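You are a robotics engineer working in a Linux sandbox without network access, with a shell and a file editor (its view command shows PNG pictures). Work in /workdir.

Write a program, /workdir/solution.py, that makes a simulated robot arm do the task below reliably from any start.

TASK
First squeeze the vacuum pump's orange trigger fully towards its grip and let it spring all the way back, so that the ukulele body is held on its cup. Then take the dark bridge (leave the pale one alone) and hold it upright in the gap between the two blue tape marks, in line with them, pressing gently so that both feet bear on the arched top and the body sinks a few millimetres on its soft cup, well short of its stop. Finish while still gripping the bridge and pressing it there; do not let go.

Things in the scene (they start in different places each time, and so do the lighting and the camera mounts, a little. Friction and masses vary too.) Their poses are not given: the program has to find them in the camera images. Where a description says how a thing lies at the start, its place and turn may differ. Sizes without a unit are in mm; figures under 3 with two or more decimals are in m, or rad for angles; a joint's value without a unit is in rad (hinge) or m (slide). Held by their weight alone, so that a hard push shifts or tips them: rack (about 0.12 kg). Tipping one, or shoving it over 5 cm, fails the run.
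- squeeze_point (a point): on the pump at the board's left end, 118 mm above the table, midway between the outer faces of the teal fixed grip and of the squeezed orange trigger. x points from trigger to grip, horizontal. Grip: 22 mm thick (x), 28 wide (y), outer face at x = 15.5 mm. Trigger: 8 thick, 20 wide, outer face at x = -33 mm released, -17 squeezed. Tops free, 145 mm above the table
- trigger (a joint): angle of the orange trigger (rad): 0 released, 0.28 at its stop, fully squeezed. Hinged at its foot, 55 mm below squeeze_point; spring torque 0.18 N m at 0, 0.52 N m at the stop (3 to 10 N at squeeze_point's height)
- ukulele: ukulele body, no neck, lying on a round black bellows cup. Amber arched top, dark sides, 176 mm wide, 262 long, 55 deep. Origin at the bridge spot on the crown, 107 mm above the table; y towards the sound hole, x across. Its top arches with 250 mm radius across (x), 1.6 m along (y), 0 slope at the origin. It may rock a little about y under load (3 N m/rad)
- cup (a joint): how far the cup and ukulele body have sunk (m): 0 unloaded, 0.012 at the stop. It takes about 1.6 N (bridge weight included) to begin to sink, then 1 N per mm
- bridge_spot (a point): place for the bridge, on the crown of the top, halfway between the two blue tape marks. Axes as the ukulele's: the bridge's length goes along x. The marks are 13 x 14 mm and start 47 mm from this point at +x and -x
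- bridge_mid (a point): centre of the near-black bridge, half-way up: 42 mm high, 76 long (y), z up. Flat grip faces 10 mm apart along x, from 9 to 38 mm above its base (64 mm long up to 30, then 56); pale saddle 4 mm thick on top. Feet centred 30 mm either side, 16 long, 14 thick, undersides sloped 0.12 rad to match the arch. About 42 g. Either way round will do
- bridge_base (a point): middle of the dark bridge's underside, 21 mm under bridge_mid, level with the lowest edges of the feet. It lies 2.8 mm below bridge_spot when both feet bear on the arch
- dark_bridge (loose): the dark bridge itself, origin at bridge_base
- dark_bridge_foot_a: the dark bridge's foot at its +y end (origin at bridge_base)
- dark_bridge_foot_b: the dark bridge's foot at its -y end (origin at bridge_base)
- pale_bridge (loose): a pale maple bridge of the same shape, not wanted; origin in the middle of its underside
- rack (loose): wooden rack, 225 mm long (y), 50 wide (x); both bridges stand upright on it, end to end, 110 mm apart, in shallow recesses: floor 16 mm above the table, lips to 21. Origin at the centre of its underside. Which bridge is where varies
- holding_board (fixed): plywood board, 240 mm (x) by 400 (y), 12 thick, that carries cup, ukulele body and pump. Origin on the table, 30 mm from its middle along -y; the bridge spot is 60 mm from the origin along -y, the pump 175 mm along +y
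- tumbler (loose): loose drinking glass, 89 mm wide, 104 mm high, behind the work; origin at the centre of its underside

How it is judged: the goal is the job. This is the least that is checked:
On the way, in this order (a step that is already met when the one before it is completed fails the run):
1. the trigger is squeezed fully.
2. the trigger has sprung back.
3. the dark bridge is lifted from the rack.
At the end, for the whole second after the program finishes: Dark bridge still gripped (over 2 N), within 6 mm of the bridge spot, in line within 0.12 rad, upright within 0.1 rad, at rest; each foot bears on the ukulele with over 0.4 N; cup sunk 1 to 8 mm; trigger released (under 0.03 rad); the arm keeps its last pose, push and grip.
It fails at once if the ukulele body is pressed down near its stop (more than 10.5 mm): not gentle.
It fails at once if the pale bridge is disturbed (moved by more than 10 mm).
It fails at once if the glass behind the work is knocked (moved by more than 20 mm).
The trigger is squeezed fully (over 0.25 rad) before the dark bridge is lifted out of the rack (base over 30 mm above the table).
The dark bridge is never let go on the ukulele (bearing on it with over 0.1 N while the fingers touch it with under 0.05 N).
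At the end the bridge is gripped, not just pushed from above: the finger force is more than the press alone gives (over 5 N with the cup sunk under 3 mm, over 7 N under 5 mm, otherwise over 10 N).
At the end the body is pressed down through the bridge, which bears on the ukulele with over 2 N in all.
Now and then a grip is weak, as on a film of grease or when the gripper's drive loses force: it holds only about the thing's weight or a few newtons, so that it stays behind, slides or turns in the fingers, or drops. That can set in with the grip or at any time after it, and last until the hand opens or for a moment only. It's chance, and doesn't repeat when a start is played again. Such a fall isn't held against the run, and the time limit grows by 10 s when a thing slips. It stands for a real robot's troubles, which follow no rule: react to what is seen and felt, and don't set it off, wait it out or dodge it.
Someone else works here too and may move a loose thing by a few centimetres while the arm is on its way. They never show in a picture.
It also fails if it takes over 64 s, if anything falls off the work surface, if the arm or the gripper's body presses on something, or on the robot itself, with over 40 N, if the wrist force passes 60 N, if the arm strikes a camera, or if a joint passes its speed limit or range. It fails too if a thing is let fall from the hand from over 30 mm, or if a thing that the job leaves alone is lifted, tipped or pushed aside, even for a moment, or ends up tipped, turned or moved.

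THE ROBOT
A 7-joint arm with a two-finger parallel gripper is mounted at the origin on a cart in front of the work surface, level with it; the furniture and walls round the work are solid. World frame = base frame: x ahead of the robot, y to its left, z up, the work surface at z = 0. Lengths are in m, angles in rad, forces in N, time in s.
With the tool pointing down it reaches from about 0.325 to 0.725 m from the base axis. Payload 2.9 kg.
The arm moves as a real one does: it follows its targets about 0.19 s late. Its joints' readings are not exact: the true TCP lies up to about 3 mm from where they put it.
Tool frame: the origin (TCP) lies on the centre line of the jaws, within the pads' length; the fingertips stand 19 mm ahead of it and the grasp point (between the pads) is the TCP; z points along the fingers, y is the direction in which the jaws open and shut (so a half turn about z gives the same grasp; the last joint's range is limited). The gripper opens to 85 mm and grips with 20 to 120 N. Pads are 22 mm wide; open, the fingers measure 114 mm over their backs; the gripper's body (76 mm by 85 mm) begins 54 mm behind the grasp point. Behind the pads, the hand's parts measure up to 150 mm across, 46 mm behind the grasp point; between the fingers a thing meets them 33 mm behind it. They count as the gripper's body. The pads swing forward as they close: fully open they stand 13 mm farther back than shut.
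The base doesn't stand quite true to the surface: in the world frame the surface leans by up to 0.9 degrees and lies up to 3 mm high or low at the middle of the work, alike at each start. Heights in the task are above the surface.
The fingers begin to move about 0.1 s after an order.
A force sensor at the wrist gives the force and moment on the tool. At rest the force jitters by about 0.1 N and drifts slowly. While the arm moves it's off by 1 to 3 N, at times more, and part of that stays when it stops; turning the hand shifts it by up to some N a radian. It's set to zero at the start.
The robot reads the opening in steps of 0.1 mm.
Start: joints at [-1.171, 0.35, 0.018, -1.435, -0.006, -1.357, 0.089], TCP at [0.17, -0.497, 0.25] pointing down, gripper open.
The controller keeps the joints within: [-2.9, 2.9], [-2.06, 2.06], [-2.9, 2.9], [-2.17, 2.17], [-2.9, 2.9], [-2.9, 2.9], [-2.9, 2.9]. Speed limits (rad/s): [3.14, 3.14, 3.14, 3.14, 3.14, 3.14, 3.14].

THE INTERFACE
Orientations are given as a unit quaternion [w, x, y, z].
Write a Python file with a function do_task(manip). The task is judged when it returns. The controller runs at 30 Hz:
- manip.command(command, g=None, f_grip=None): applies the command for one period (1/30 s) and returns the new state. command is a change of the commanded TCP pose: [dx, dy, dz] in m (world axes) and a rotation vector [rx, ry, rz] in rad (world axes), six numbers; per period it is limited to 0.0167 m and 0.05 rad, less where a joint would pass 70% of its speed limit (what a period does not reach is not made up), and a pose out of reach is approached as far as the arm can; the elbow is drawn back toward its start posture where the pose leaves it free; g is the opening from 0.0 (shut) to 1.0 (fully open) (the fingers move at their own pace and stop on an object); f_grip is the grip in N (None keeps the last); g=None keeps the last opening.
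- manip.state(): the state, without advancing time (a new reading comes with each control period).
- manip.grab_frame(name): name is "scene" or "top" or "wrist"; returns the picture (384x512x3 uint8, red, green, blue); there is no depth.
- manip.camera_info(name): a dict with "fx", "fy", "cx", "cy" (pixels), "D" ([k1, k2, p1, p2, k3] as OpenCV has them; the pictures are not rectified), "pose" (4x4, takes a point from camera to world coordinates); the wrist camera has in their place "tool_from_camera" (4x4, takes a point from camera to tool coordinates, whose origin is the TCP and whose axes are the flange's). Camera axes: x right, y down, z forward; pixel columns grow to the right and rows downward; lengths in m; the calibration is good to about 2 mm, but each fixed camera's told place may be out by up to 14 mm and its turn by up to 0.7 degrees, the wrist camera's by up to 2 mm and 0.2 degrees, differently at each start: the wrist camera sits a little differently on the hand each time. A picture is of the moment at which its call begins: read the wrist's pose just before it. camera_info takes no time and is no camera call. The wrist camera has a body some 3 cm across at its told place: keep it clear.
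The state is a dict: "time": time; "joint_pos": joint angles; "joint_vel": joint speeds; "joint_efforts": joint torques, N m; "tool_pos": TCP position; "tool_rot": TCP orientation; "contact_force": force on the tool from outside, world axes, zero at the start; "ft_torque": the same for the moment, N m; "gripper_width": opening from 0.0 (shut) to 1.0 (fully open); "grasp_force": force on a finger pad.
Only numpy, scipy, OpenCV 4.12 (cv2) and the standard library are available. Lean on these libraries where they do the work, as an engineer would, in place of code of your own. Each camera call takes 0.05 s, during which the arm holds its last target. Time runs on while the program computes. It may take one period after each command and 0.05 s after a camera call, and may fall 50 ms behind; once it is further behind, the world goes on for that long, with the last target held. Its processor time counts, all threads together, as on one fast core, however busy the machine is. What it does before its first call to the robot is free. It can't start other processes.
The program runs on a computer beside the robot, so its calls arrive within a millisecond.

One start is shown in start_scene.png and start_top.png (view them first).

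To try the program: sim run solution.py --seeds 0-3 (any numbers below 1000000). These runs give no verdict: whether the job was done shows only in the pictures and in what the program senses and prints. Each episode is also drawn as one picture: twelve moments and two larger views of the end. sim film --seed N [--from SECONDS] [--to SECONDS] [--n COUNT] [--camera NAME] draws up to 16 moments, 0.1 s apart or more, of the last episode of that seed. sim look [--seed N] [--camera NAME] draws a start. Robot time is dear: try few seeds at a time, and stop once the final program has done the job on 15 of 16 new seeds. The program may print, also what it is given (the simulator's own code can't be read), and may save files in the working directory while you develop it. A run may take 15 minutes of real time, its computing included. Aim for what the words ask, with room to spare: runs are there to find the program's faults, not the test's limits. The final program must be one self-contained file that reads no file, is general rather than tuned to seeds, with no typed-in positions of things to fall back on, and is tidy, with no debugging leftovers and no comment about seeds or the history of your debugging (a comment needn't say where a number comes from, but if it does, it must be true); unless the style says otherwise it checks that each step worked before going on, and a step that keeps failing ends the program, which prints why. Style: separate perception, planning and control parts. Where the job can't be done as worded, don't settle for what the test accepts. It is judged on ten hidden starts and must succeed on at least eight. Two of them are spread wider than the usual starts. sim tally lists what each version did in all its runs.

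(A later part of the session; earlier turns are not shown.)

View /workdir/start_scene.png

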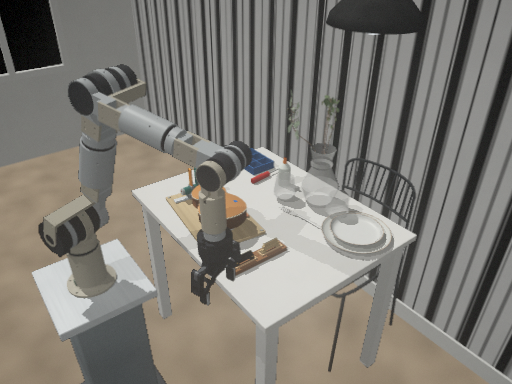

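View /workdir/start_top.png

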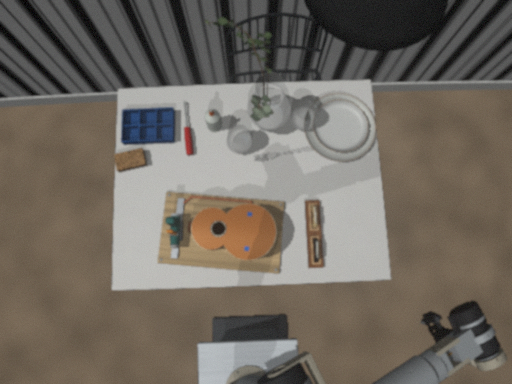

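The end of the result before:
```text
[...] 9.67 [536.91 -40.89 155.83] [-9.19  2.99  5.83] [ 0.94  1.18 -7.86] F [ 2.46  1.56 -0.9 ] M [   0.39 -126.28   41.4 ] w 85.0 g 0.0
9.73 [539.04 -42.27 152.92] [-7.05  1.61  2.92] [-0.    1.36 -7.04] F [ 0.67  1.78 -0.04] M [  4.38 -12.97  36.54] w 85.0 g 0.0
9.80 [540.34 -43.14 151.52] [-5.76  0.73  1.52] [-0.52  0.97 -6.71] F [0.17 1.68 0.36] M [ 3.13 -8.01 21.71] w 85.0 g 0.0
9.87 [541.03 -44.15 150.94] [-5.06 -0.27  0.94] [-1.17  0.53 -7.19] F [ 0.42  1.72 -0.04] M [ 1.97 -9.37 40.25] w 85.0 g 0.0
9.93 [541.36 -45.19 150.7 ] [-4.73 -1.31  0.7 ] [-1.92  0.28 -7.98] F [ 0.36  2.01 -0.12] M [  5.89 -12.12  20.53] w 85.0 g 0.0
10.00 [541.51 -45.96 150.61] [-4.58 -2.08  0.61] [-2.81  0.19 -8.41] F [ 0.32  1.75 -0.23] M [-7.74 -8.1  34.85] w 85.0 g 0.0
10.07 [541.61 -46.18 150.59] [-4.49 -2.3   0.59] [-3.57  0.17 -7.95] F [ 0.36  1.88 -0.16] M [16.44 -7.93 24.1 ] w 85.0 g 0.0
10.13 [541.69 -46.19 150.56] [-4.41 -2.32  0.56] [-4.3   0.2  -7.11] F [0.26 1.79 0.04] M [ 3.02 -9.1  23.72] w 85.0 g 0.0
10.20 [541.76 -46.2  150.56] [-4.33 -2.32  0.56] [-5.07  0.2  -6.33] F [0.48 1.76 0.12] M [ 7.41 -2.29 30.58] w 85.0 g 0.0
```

```bash
cd /workdir; cat > dev/t2.py <<'E'
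exec(open('dev/lib.py').read())
out=[]
for f in ('6209','6227'):
    shots,_=pickle.load(open(f'dev/p1_{f}.pkl','rb'))
    for k in ('rack12','rack09'):
        im,info,T,st=shots[k]
        c=im[120:330,190:290] if f=='6209' else im[80:290,210:310]
        c=(255*(c/255.)**.55).astype('u1')
        out.append(cv2.resize(c,None,fx=4,fy=4,interpolation=cv2.INTER_NEAREST))
        print(im[200,215:275:2].tolist())
    print(info['tool_from_camera'],info['fx'],info['cx'],info['cy'],info['D'])
cv2.imwrite('m.png',np.hstack(out))
E
python3 dev/t2.py
```

View /workdir/m.png

```text
[[44, 68, 92], [39, 64, 83], [43, 65, 83], [26, 46, 63], [4, 3, 0], [0, 0, 8], [57, 59, 64], [92, 97, 100], [93, 98, 98], [86, 96, 96], [76, 86, 87], [0, 0, 4], [12, 18, 18], [17, 19, 23], [18, 12, 18], [24, 48, 68], [8, 38, 55], [25, 41, 58], [27, 43, 66], [48, 73, 92], [45, 72, 92], [43, 67, 83], [53, 71, 91], [16, 43, 61], [11, 39, 58], [21, 45, 64], [24, 45, 69], [8, 35, 63], [10, 35, 58], [22, 48, 65]]
[[34, 45, 61], [13, 17, 15], [9, 11, 19], [7, 2, 7], [92, 101, 100], [90, 99, 102], [83, 93, 92], [90, 100, 103], [75, 80, 80], [0, 9, 6], [5, 18, 22], [12, 2, 5], [19, 21, 27], [0, 0, 2], [23, 44, 65], [27, 47, 67], [18, 34, 63], [21, 33, 62], [54, 78, 96], [47, 70, 92], [43, 68, 94], [47, 73, 97], [55, 73, 97], [19, 41, 67], [29, 47, 70], [31, 49, 73], [20, 44, 70], [18, 44, 64], [24, 47, 69], [17, 43, 67]]
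[[ 0.0002 -0.9622 -0.2724  0.0701]
 [ 1.     -0.0002  0.0012  0.0105]
 [-0.0012 -0.2724  0.9622 -0.1245]
 [ 0.      0.      0.      1.    ]] 401.3096848610281 255.97574912039448 195.96497115429116 [-0.1265  0.      0.      0.      0.    ]
[[165, 179, 184], [83, 91, 94], [23, 50, 79], [37, 65, 112], [41, 76, 128], [41, 75, 131], [40, 78, 131], [31, 74, 125], [45, 77, 127], [43, 81, 128], [33, 72, 125], [69, 115, 151], [74, 123, 166], [71, 125, 164], [78, 127, 171], [26, 43, 61], [19, 39, 67], [32, 48, 73], [32, 31, 36], [16, 31, 41], [10, 17, 30], [128, 149, 160], [156, 182, 193], [154, 179, 192], [152, 176, 188], [17, 24, 34], [30, 39, 49], [24, 29, 32], [41, 71, 120], [39, 79, 134]]
[[38, 71, 115], [44, 86, 137], [41, 82, 135], [47, 84, 141], [39, 83, 133], [38, 74, 130], [40, 77, 133], [34, 73, 125], [41, 79, 134], [48, 83, 107], [75, 129, 174], [72, 128, 171], [79, 134, 177], [64, 108, 146], [20, 42, 67], [32, 46, 69], [25, 44, 71], [26, 32, 48], [25, 35, 44], [27, 36, 43], [19, 24, 31], [130, 149, 159], [159, 183, 196], [159, 184, 194], [156, 182, 195], [118, 135, 145], [15, 29, 41], [19, 29, 44], [26, 37, 41], [38, 75, 122]]
[[ 0.0002 -0.9622 -0.2724  0.0701]
 [ 1.     -0.0002  0.0012  0.0105]
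 [-0.0012 -0.2724  0.9622 -0.1245]
 [ 0.      0.      0.      1.    ]] 401.3096848610281 255.97574912039448 195.96497115429116 [-0.1265  0.      0.      0.      0.    ]
```

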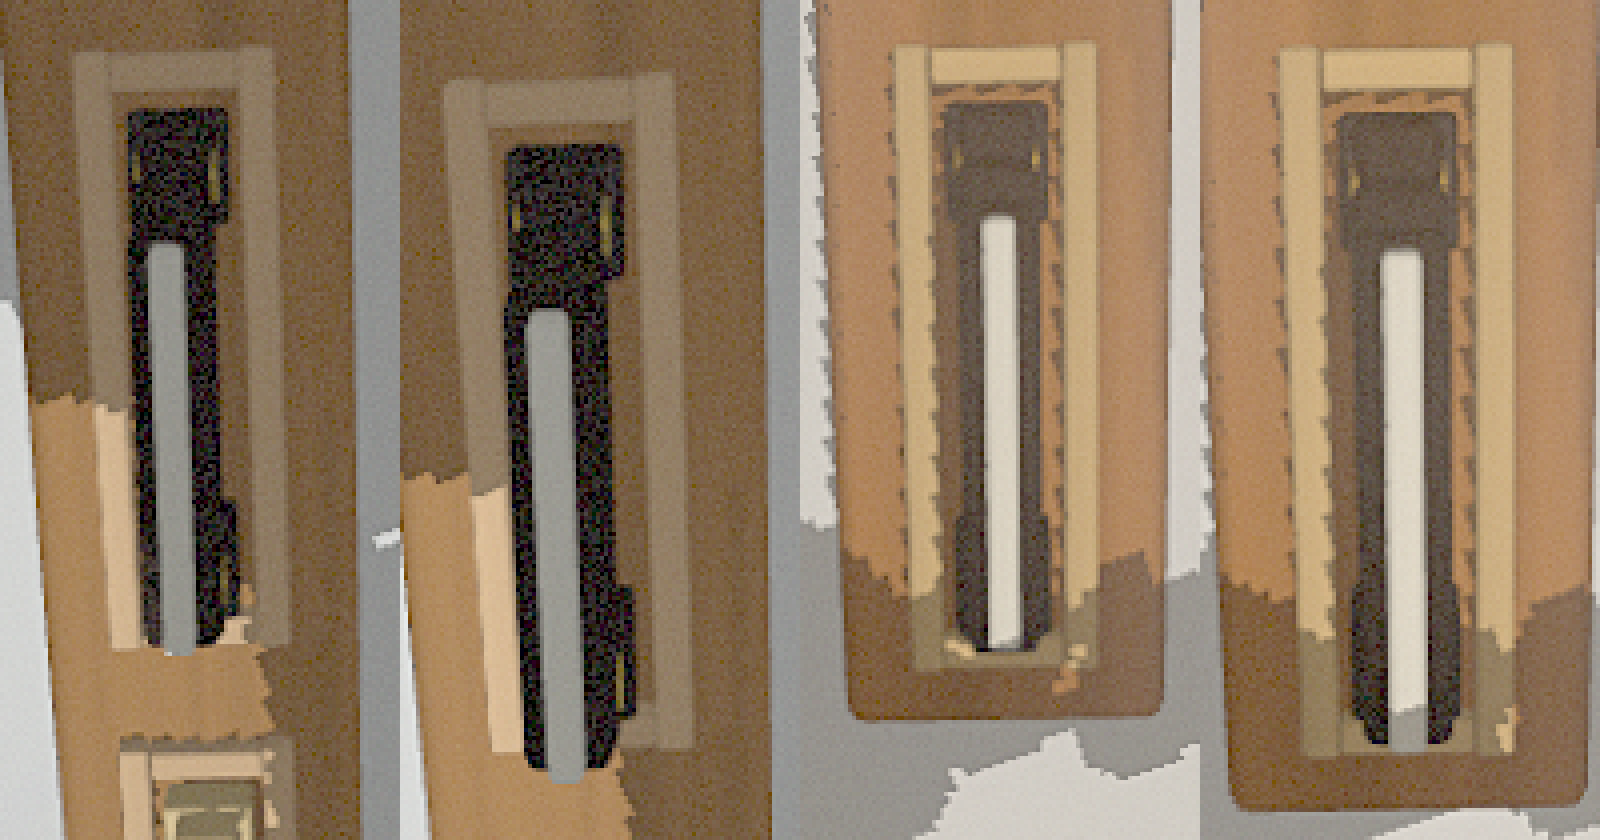

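```bash
cd /workdir; cat > dev/t3.py <<'E'
exec(open('dev/lib.py').read())
def ortho(v,c,yaw,z,hx,hy,res):
    xs=np.arange(-hx,hx+1e-9,res); ys=np.arange(-hy,hy+1e-9,res)
    X,Y=np.meshgrid(xs,ys,indexing='ij')
    P=np.stack([c[0]+X*np.cos(yaw)-Y*np.sin(yaw),c[1]+X*np.sin(yaw)+Y*np.cos(yaw),0*X+z],-1)
    px=v.project(P).astype('f4')
    return cv2.remap(v.img,px[...,0],px[...,1],cv2.INTER_LINEAR),P
for f in ('6209','6227'):
    shots,_=pickle.load(open(f'dev/p1_{f}.pkl','rb'))
    V={k:View(*s[:3]) for k,s in shots.items()}
    br,by,_,_=find_rack(V['top'])
    for k in ('rack20','rack12','rack09'):
        im,P=ortho(V[k],br,by,.058,.08,.06,.0004)
        g=cv2.GaussianBlur(im,(0,0),1).astype('f4')
        B=g[...,0]; base=cv2.morphologyEx(B,cv2.MORPH_OPEN,np.ones((1,21)))
        m=(B>2.2*base+15)&(B>.65*g[...,2])
        n,lab,st,ce=cv2.connectedComponentsWithStats(m.astype('u1'))
        for i in range(1,n):
            if st[i,3]>50: print(f,k,st[i,2:4]*.4,P[lab==i].mean(0),V[k].T[:3,3])
    spot,yaw,_=find_marks(V['spot19'])
    for k in ('pump0','pump24','pump19','pumpm'):
        v=V[k]; g=cv2.GaussianBlur(v.img,(0,0),1); h=cv2.cvtColor(g,cv2.COLOR_BGR2HSV)
        for nm,m in(('teal',(h[...,0]>70)&(h[...,0]<100)&(h[...,1]>90)&(h[...,2]>20)),('orange',(h[...,0]>8)&(h[...,0]<24)&(h[...,1]>225)&(h[...,2]>60))):
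            P=v.on_plane(np.argwhere(m)[:,::-1],.14)-spot
            x=P[:,0]*np.cos(yaw)+P[:,1]*np.sin(yaw); y=-P[:,0]*np.sin(yaw)+P[:,1]*np.cos(yaw)-.235
            s=abs(y)<.006 if k!='pump0' else abs(y)<.02
            print(k,nm,s.sum(),np.percentile(x[s],[1,50,99])*1e3,np.percentile(y[abs(y)<.04],[1,99])*1e3)
E
python3 dev/t3.py
```

```text
6209 rack20 [ 6.  55.2] [ 0.5711 -0.2753  0.058 ] [ 0.6341 -0.3152  0.3248]
6209 rack12 [ 5.2 54.4] [ 0.5725 -0.2755  0.058 ] [ 0.6351 -0.3127  0.2446]
6209 rack09 [ 5.2 54.4] [ 0.5724 -0.2754  0.058 ] [ 0.635  -0.3127  0.2144]
pump0 teal 3219 [-0.0027 43.1241 65.8932] [-14.7081  12.9763]
pump0 orange 854 [ 5.4915 13.7925 23.0906] [-10.6488   7.4216]
pump24 teal 740 [30.3127 42.0347 53.2282] [-9.7588 30.1203]
pump24 orange 246 [ 6.527  10.0291 13.5377] [-8.5462 21.6084]
pump19 teal 1140 [30.2559 41.9581 52.987 ] [-9.116  33.3397]
pump19 orange 362 [ 6.6446  9.9041 13.6494] [-8.7741 25.2196]
pumpm teal 1236 [23.1383 37.051  49.7953] [-34.2001  13.4567]
pumpm orange 414 [ 1.6727  6.3419 10.5142] [-26.0676   9.1974]
6227 rack20 [ 4.8 54. ] [ 0.4485 -0.362   0.058 ] [ 0.4986 -0.3756  0.3248]
6227 rack12 [ 4.8 54. ] [ 0.4496 -0.3619  0.058 ] [ 0.4986 -0.3751  0.2446]
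6227 rack09 [ 4.8 53.2] [ 0.4501 -0.3619  0.058 ] [ 0.4984 -0.375   0.2144]
pump0 teal 2093 [-21.002   14.5379  41.6919] [-15.6924  10.5583]
pump0 orange 943 [-24.6819 -14.4324  -3.2382] [-11.2837   7.1085]
pump24 teal 646 [ 0.3814 10.0589 19.7497] [-13.0015  27.6988]
pump24 orange 292 [-25.6101 -21.4078 -15.9029] [-9.7127 21.173 ]
pump19 teal 1028 [-0.036  10.2393 20.0736] [-12.7855  31.9341]
pump19 orange 471 [-26.0543 -21.3749 -15.7876] [-9.5048 24.4092]
pumpm teal 1085 [-0.2195 10.3889 20.7553] [-34.7593   8.376 ]
pumpm orange 362 [-25.1915 -21.5288 -18.0807] [-26.8368   6.537 ]
```

```bash
cd /workdir; cat > dev/t4.py <<'E'
exec(open('dev/lib.py').read())
for f in ('6209','6227'):
    shots,_=pickle.load(open(f'dev/p1_{f}.pkl','rb'))
    for k,(im,info,T,st) in shots.items():
        if k=='top': continue
        v=View(im,info,info['tool_from_camera'])
        g=cv2.GaussianBlur(im,(0,0),.8).max(-1).astype('f4')
        res=[]
        for s in(-1,1):
            ys=s*np.arange(.034,.05,.0001)
            P=np.array([[[x,y,z] for y in ys] for x,z in ((-.007,.006),(-.008,.005),(-.009,.004),(-.010,.003))])
            px=v.project(P).astype('f4')
            pr=cv2.remap(g,px[...,0],px[...,1],1).mean(0)
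            d=np.log(pr[:-6]+10)-np.log(pr[6:]+10); i=d.argmax(); res+=[ys[i+3]*1e3,d[i]]
        print(f,k,np.array(res),(res[0]+res[2])/2, px[:,85].tolist() if k=='rack20' else '')
E
python3 dev/t4.py
```

```text
6209 rack20 [-42.       1.2034  44.6      0.9521] 1.3000000000000362 [[341.72625732421875, 300.19744873046875], [342.0716857910156, 303.95587158203125], [342.41766357421875, 307.7415771484375], [342.7640686035156, 311.55450439453125]]
6209 rack12 [-42.       1.2437  44.6      0.9917] 1.3000000000000362 
6209 rack09 [-42.       1.2747  44.6      0.963 ] 1.3000000000000362 
6209 spot24 [-42.       1.1978  44.7      1.388 ] 1.350000000000037 
6209 spot19 [-42.       1.2839  44.7      1.3613] 1.350000000000037 
6209 spot15 [-42.       1.151   44.5      0.8857] 1.2500000000000355 
6209 pump0 [-42.       1.0992  44.7      1.2979] 1.350000000000037 
6209 pump24 [-42.       1.2758  44.6      1.2139] 1.3000000000000362 
6209 pump19 [-42.       1.2822  44.6      1.2951] 1.3000000000000362 
6209 pump0b [-42.       1.2652  44.7      1.3331] 1.350000000000037 
6209 pumpm [-41.8      0.6329  44.7      1.3665] 1.450000000000042 
6227 rack20 [-43.8      0.892   42.5      0.8783] -0.6500000000000163 [[341.7217102050781, 300.1983337402344], [342.067138671875, 303.956787109375], [342.4130859375, 307.7425231933594], [342.7594909667969, 311.55548095703125]]
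6227 rack12 [-43.8      0.905   42.6      0.9734] -0.6000000000000156 
6227 rack09 [-43.8      0.9435  42.6      0.9821] -0.6000000000000156 
6227 spot24 [-43.9      1.2721  42.6      0.9529] -0.6500000000000163 
6227 spot19 [-43.9      1.2684  42.6      0.9452] -0.6500000000000163 
6227 spot15 [-43.8      0.8989  42.6      0.9833] -0.6000000000000156 
6227 pump0 [-43.8      1.0519  42.6      0.9804] -0.6000000000000156 
6227 pump24 [-43.9      1.2358  42.6      0.9682] -0.6500000000000163 
6227 pump19 [-43.9      1.2543  42.6      1.0091] -0.6500000000000163 
6227 pump0b [-43.8      0.9713  42.6      0.9526] -0.6000000000000156 
6227 pumpm [-43.9      1.2493  42.6      0.8318] -0.6500000000000163
```

```bash
cd /workdir; cat > dev/p2.py <<'E'
def ortho(v,c,yaw,z,hx,hy,res):
    xs=np.arange(-hx,hx+1e-9,res); ys=np.arange(-hy,hy+1e-9,res)
    X,Y=np.meshgrid(xs,ys,indexing='ij')
    P=np.stack([c[0]+X*np.cos(yaw)-Y*np.sin(yaw),c[1]+X*np.sin(yaw)+Y*np.cos(yaw),0*X+z],-1)
    px=v.project(P).astype('f4')
    return cv2.remap(v.img,px[...,0],px[...,1],cv2.INTER_LINEAR),P
def saddle(v,br,by):
    im,P=ortho(v,br,by,.058,.08,.06,.0004)
    g=cv2.GaussianBlur(im,(0,0),1).astype('f4')
    B=g[...,0]; base=cv2.morphologyEx(B,cv2.MORPH_OPEN,np.ones((1,21)))
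    m=(B>2.2*base+15)&(B>.65*g[...,2])
    n,lab,st,ce=cv2.connectedComponentsWithStats(m.astype('u1'))
    i=1+st[1:,3].argmax(); Q=P[lab==i]; c=Q.mean(0); d=np.linalg.svd(Q-c,full_matrices=False)[2][0]
    return c,np.arctan(d[1]/d[0])
def grip_x(v,spot,yaw):
    g=cv2.GaussianBlur(v.img,(0,0),1); h=cv2.cvtColor(g,cv2.COLOR_BGR2HSV)
    m=(h[...,0]>70)&(h[...,0]<100)&(h[...,1]>90)&(h[...,2]>20)
    P=v.on_plane(np.argwhere(m)[:,::-1],.14)-spot
    x=P[:,0]*np.cos(yaw)+P[:,1]*np.sin(yaw); y=-P[:,0]*np.sin(yaw)+P[:,1]*np.cos(yaw)-.235
    return np.percentile(x[abs(y)<.006],[1,99]).mean()
def do_task(m):
    a=Arm(m); v=a.look('top','top')
    spot,yaw,d=find_marks(v); br,byaw,e,dd=find_rack(v)
    u=lambda y:np.array([np.cos(y),np.sin(y),0])
    bias=np.zeros(3)
    def go(p,z,y,settle=1.,**k):
        nonlocal bias
        goal=np.array([p[0],p[1],z]); a.move(goal+bias,down(y),**k); a.wait(.35)
        for i in range(int(settle*30)):
            e=goal-a.pos(); bias=bias+.08*e; a.step(goal+bias)
        print('go',round(a.st['time'],2),(goal-a.pos())*1e3,bias*1e3)
    go(spot-u(yaw)*.02,.2,yaw)
    spot,yaw,d=find_marks(a.look('wrist','spot'))
    pump=spot+u(yaw+np.pi/2)*.235
    go(pump,.2,yaw+np.pi/2,.3,w=1.5)
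    x=grip_x(a.look('wrist','pump1'),spot,yaw)
    go(pump+u(yaw)*(x-.0145),.19,yaw+np.pi/2,.3)
    x=grip_x(a.look('wrist','pump2'),spot,yaw)
    go(pump+u(yaw)*(x-.0145),.131,yaw+np.pi/2,.1)
    a.look('wrist','pump3')
    go(pump+u(yaw)*(x-.0052),.131,yaw+np.pi/2,.5)
    print('close',a.st['time'])
    a.wait(1.6,g=0.,f=30); a.look('wrist','pump4');a.look('scene','pump4s')
    a.move(a.p+u(yaw)*.001); a.wait(.5); a.move(a.p-u(yaw)*.002); a.wait(.5); a.move(a.p+u(yaw)*.001); a.wait(.3)
    print('open',a.st['time'])
    a.wait(1.,g=1.)
    go(pump+u(yaw)*(x-.0145),.2,yaw+np.pi/2,0)
    a.look('wrist','pump5')
    go(br-u(byaw)*.02,.2,byaw,0,w=1.5,v=.4)
    go(br-u(byaw)*.02,.12,byaw,.2)
    c,byaw=saddle(a.look('wrist','rack1'),br,byaw)
    go(c,.09,byaw,.3,g=.45)
    c,byaw=saddle(a.look('wrist','rack2'),c,byaw)
    go(c,.047,byaw,.5)
    a.look('wrist','rack3')
    print('close',a.st['time'])
    a.wait(1,g=0.,f=40); a.look('wrist','held0')
    go(c,.15,byaw,0); a.look('wrist','held1')
    go(spot,.15,yaw,.3); a.look('wrist','held2')
    go(spot,.104+.031+.006,yaw,.5); a.look('wrist','held3')
    print('press',a.st['time'])
    F=[]
    for i in range(8): a.step(); F.append(a.st['contact_force'][2])
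    f0=np.mean(F)
    for i in range(120):
        f=a.st['contact_force'][2]-f0
        a.step(a.p-[0,0,np.clip(.002*(5.6-f),-.008,.008)*DT])
    a.look('wrist','held4'); a.look('scene','end')
    a.save('p2')
E
cat dev/lib.py dev/p2.py > dev/run.py; sim run dev/run.py --seeds 1-2
```

```text
seed 1: stopped at 15.47 s: the program stopped with an error, or used up its computing time (15.47 s)
  peaks (forces smoothed over 0.04 s; joint_speed as a share of its limit): {'wrist_N': 9.8, 'joint_speed': 0.33}
  printed:
    Traceback (most recent call last):
      File "/workdir/dev/run.py", line 140, in do_task
        go(br-u(byaw)*.02,.2,byaw,0,w=1.5,v=.4)
           ~~^~~~~~~~~~~~
    ValueError: operands could not be broadcast together with shapes (2,) (3,) 
    go 4.42 [-0.1332 -0.814   0.0178] [ 4.5822  1.0027 -0.3043]
    go 6.77 [-0.8158  1.8319  0.0162] [ 3.8281  2.4542 -0.3631]
    go 7.72 [ 1.6169 -0.592   1.1585] [ 4.3628  1.3767 -0.2826]
    go 8.77 [-0.0425 -0.7599 -0.3209] [ 4.3889  0.8511 -0.4463]
    go 9.88 [-0.0663 -0.0259 -0.0515] [ 4.5039  0.7565 -0.1975]
    close 9.8833
    open 13.4833
    go 15.42 [-0.1065  0.015   1.1451] [ 4.5039  0.7565 -0.1975]
seed 2: stopped at 15.87 s: the program stopped with an error, or used up its computing time (15.87 s, 0.14 s of it while the program computed)
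  peaks (forces smoothed over 0.04 s; joint_speed as a share of its limit): {'wrist_N': 10.3, 'joint_speed': 0.34}
  printed:
    Traceback (most recent call last):
      File "/workdir/dev/run.py", line 140, in do_task
        go(br-u(byaw)*.02,.2,byaw,0,w=1.5,v=.4)
           ~~^~~~~~~~~~~~
    ValueError: operands could not be broadcast together with shapes (2,) (3,) 
    go 4.76 [-0.1021 -0.616   0.0268] [ 4.5879  0.8988 -0.2981]
    go 7.11 [-0.1733  1.1447  0.0274] [ 4.3377  1.512  -0.3498]
    go 8.12 [ 0.0728 -0.5892  0.007 ] [ 4.5162  0.9638 -0.3864]
    go 9.18 [-0.0675 -0.2572 -0.2228] [ 4.4542  0.8987 -0.5268]
    go 10.29 [-0.0355 -0.2627 -0.0348] [ 4.5416  0.7946 -0.1872]
    close 10.2917
    open 13.8917
    go 15.82 [-0.1941  0.202   0.9499] [ 4.5416  0.7946 -0.1872]
seed 1 drawn, picture: /workdir/pics/film_7_1.png
seed 2 drawn, picture: /workdir/pics/film_7_2.png
2 run
```

```bash
cd /workdir; sed -i 's/^    u=lambda y/    br=np.r_[br,0]; u=lambda y/' dev/p2.py; cat dev/lib.py dev/p2.py > dev/run.py; sim run dev/run.py --seeds 1-2
```

```text
seed 1: ran (33.29 s, 0.07 s of it while the program computed)
  peaks (forces smoothed over 0.04 s; joint_speed as a share of its limit): {'wrist_N': 9.8, 'joint_speed': 0.33}
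  printed:
    go 4.42 [-0.1332 -0.814   0.0178] [ 4.5822  1.0027 -0.3043]
    go 6.77 [-0.8158  1.8319  0.0162] [ 3.8281  2.4542 -0.3631]
    go 7.72 [ 1.6169 -0.592   1.1585] [ 4.3628  1.3767 -0.2826]
    go 8.77 [-0.0425 -0.7599 -0.3209] [ 4.3889  0.8511 -0.4463]
    go 9.88 [-0.0663 -0.0259 -0.0515] [ 4.5039  0.7565 -0.1975]
    close 9.8833
    open 13.4833
    go 15.42 [-0.1065  0.015   1.1451] [ 4.5039  0.7565 -0.1975]
    go 18.07 [-0.1327 -0.7288  0.4272] [ 4.5039  0.7565 -0.1975]
    go 19.23 [ 0.1462 -0.0724  1.2801] [ 4.3995  0.8134 -0.4102]
    go 20.42 [-0.8519  0.354   0.7533] [ 4.5617  1.1867 -0.2865]
    go 21.77 [ 0.313  -0.3783  1.4118] [4.538  0.7819 0.0557]
    close 21.7667
    go 23.93 [ 0.3811 -0.3578  0.9289] [4.538  0.7819 0.0557]
    go 26.38 [ 0.5657  4.8387 -0.2941] [ 4.5605  2.8153 -0.2799]
    go 27.5 [ 0.4118 -1.8892  0.5025] [ 4.3232  2.1131 -0.5382]
    press 27.5
    saved 6227
seed 2: ran (33.37 s, 0.06 s of it while the program computed)
  peaks (forces smoothed over 0.04 s; joint_speed as a share of its limit): {'wrist_N': 10.26, 'joint_speed': 0.34}
  printed:
    go 4.62 [-0.1022 -0.615   0.0267] [ 4.588   0.8985 -0.2981]
    go 6.97 [-0.1734  1.1453  0.0271] [ 4.3377  1.5119 -0.3499]
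    go 7.98 [ 0.0728 -0.589   0.0069] [ 4.5161  0.9638 -0.3864]
    go 9.03 [-0.0677 -0.2571 -0.2231] [ 4.4541  0.8987 -0.5268]
    go 10.15 [-0.0352 -0.2627 -0.0349] [ 4.5416  0.7947 -0.1871]
    close 10.15
    open 13.75
    go 15.68 [-0.174   0.2125  0.9543] [ 4.5416  0.7947 -0.1871]
    go 18.27 [-0.2365 -0.5551 -0.3031] [ 4.5416  0.7947 -0.1871]
    go 19.43 [ 0.0487 -0.0753  1.1073] [ 4.4444  0.8053 -0.271 ]
    go 20.52 [ 0.0779 -0.1127  0.6892] [ 4.4621  0.7755 -0.3959]
    go 21.87 [ 0.191  -0.1379  1.0245] [ 4.4921  0.7507 -0.0985]
    close 21.8667
    go 24.03 [ 0.2878 -0.2254  1.1065] [ 4.4921  0.7507 -0.0985]
    go 26.48 [ 0.1859  3.1801 -0.5815] [ 4.4263  1.0728 -0.4712]
    go 27.6 [ 0.3239 -0.0538  0.573 ] [ 4.4947  0.7324 -0.4621]
    press 27.6
    saved 9037
seed 1 drawn, picture: /workdir/pics/film_9_1.png
seed 2 drawn, picture: /workdir/pics/film_9_2.png
2 run
```

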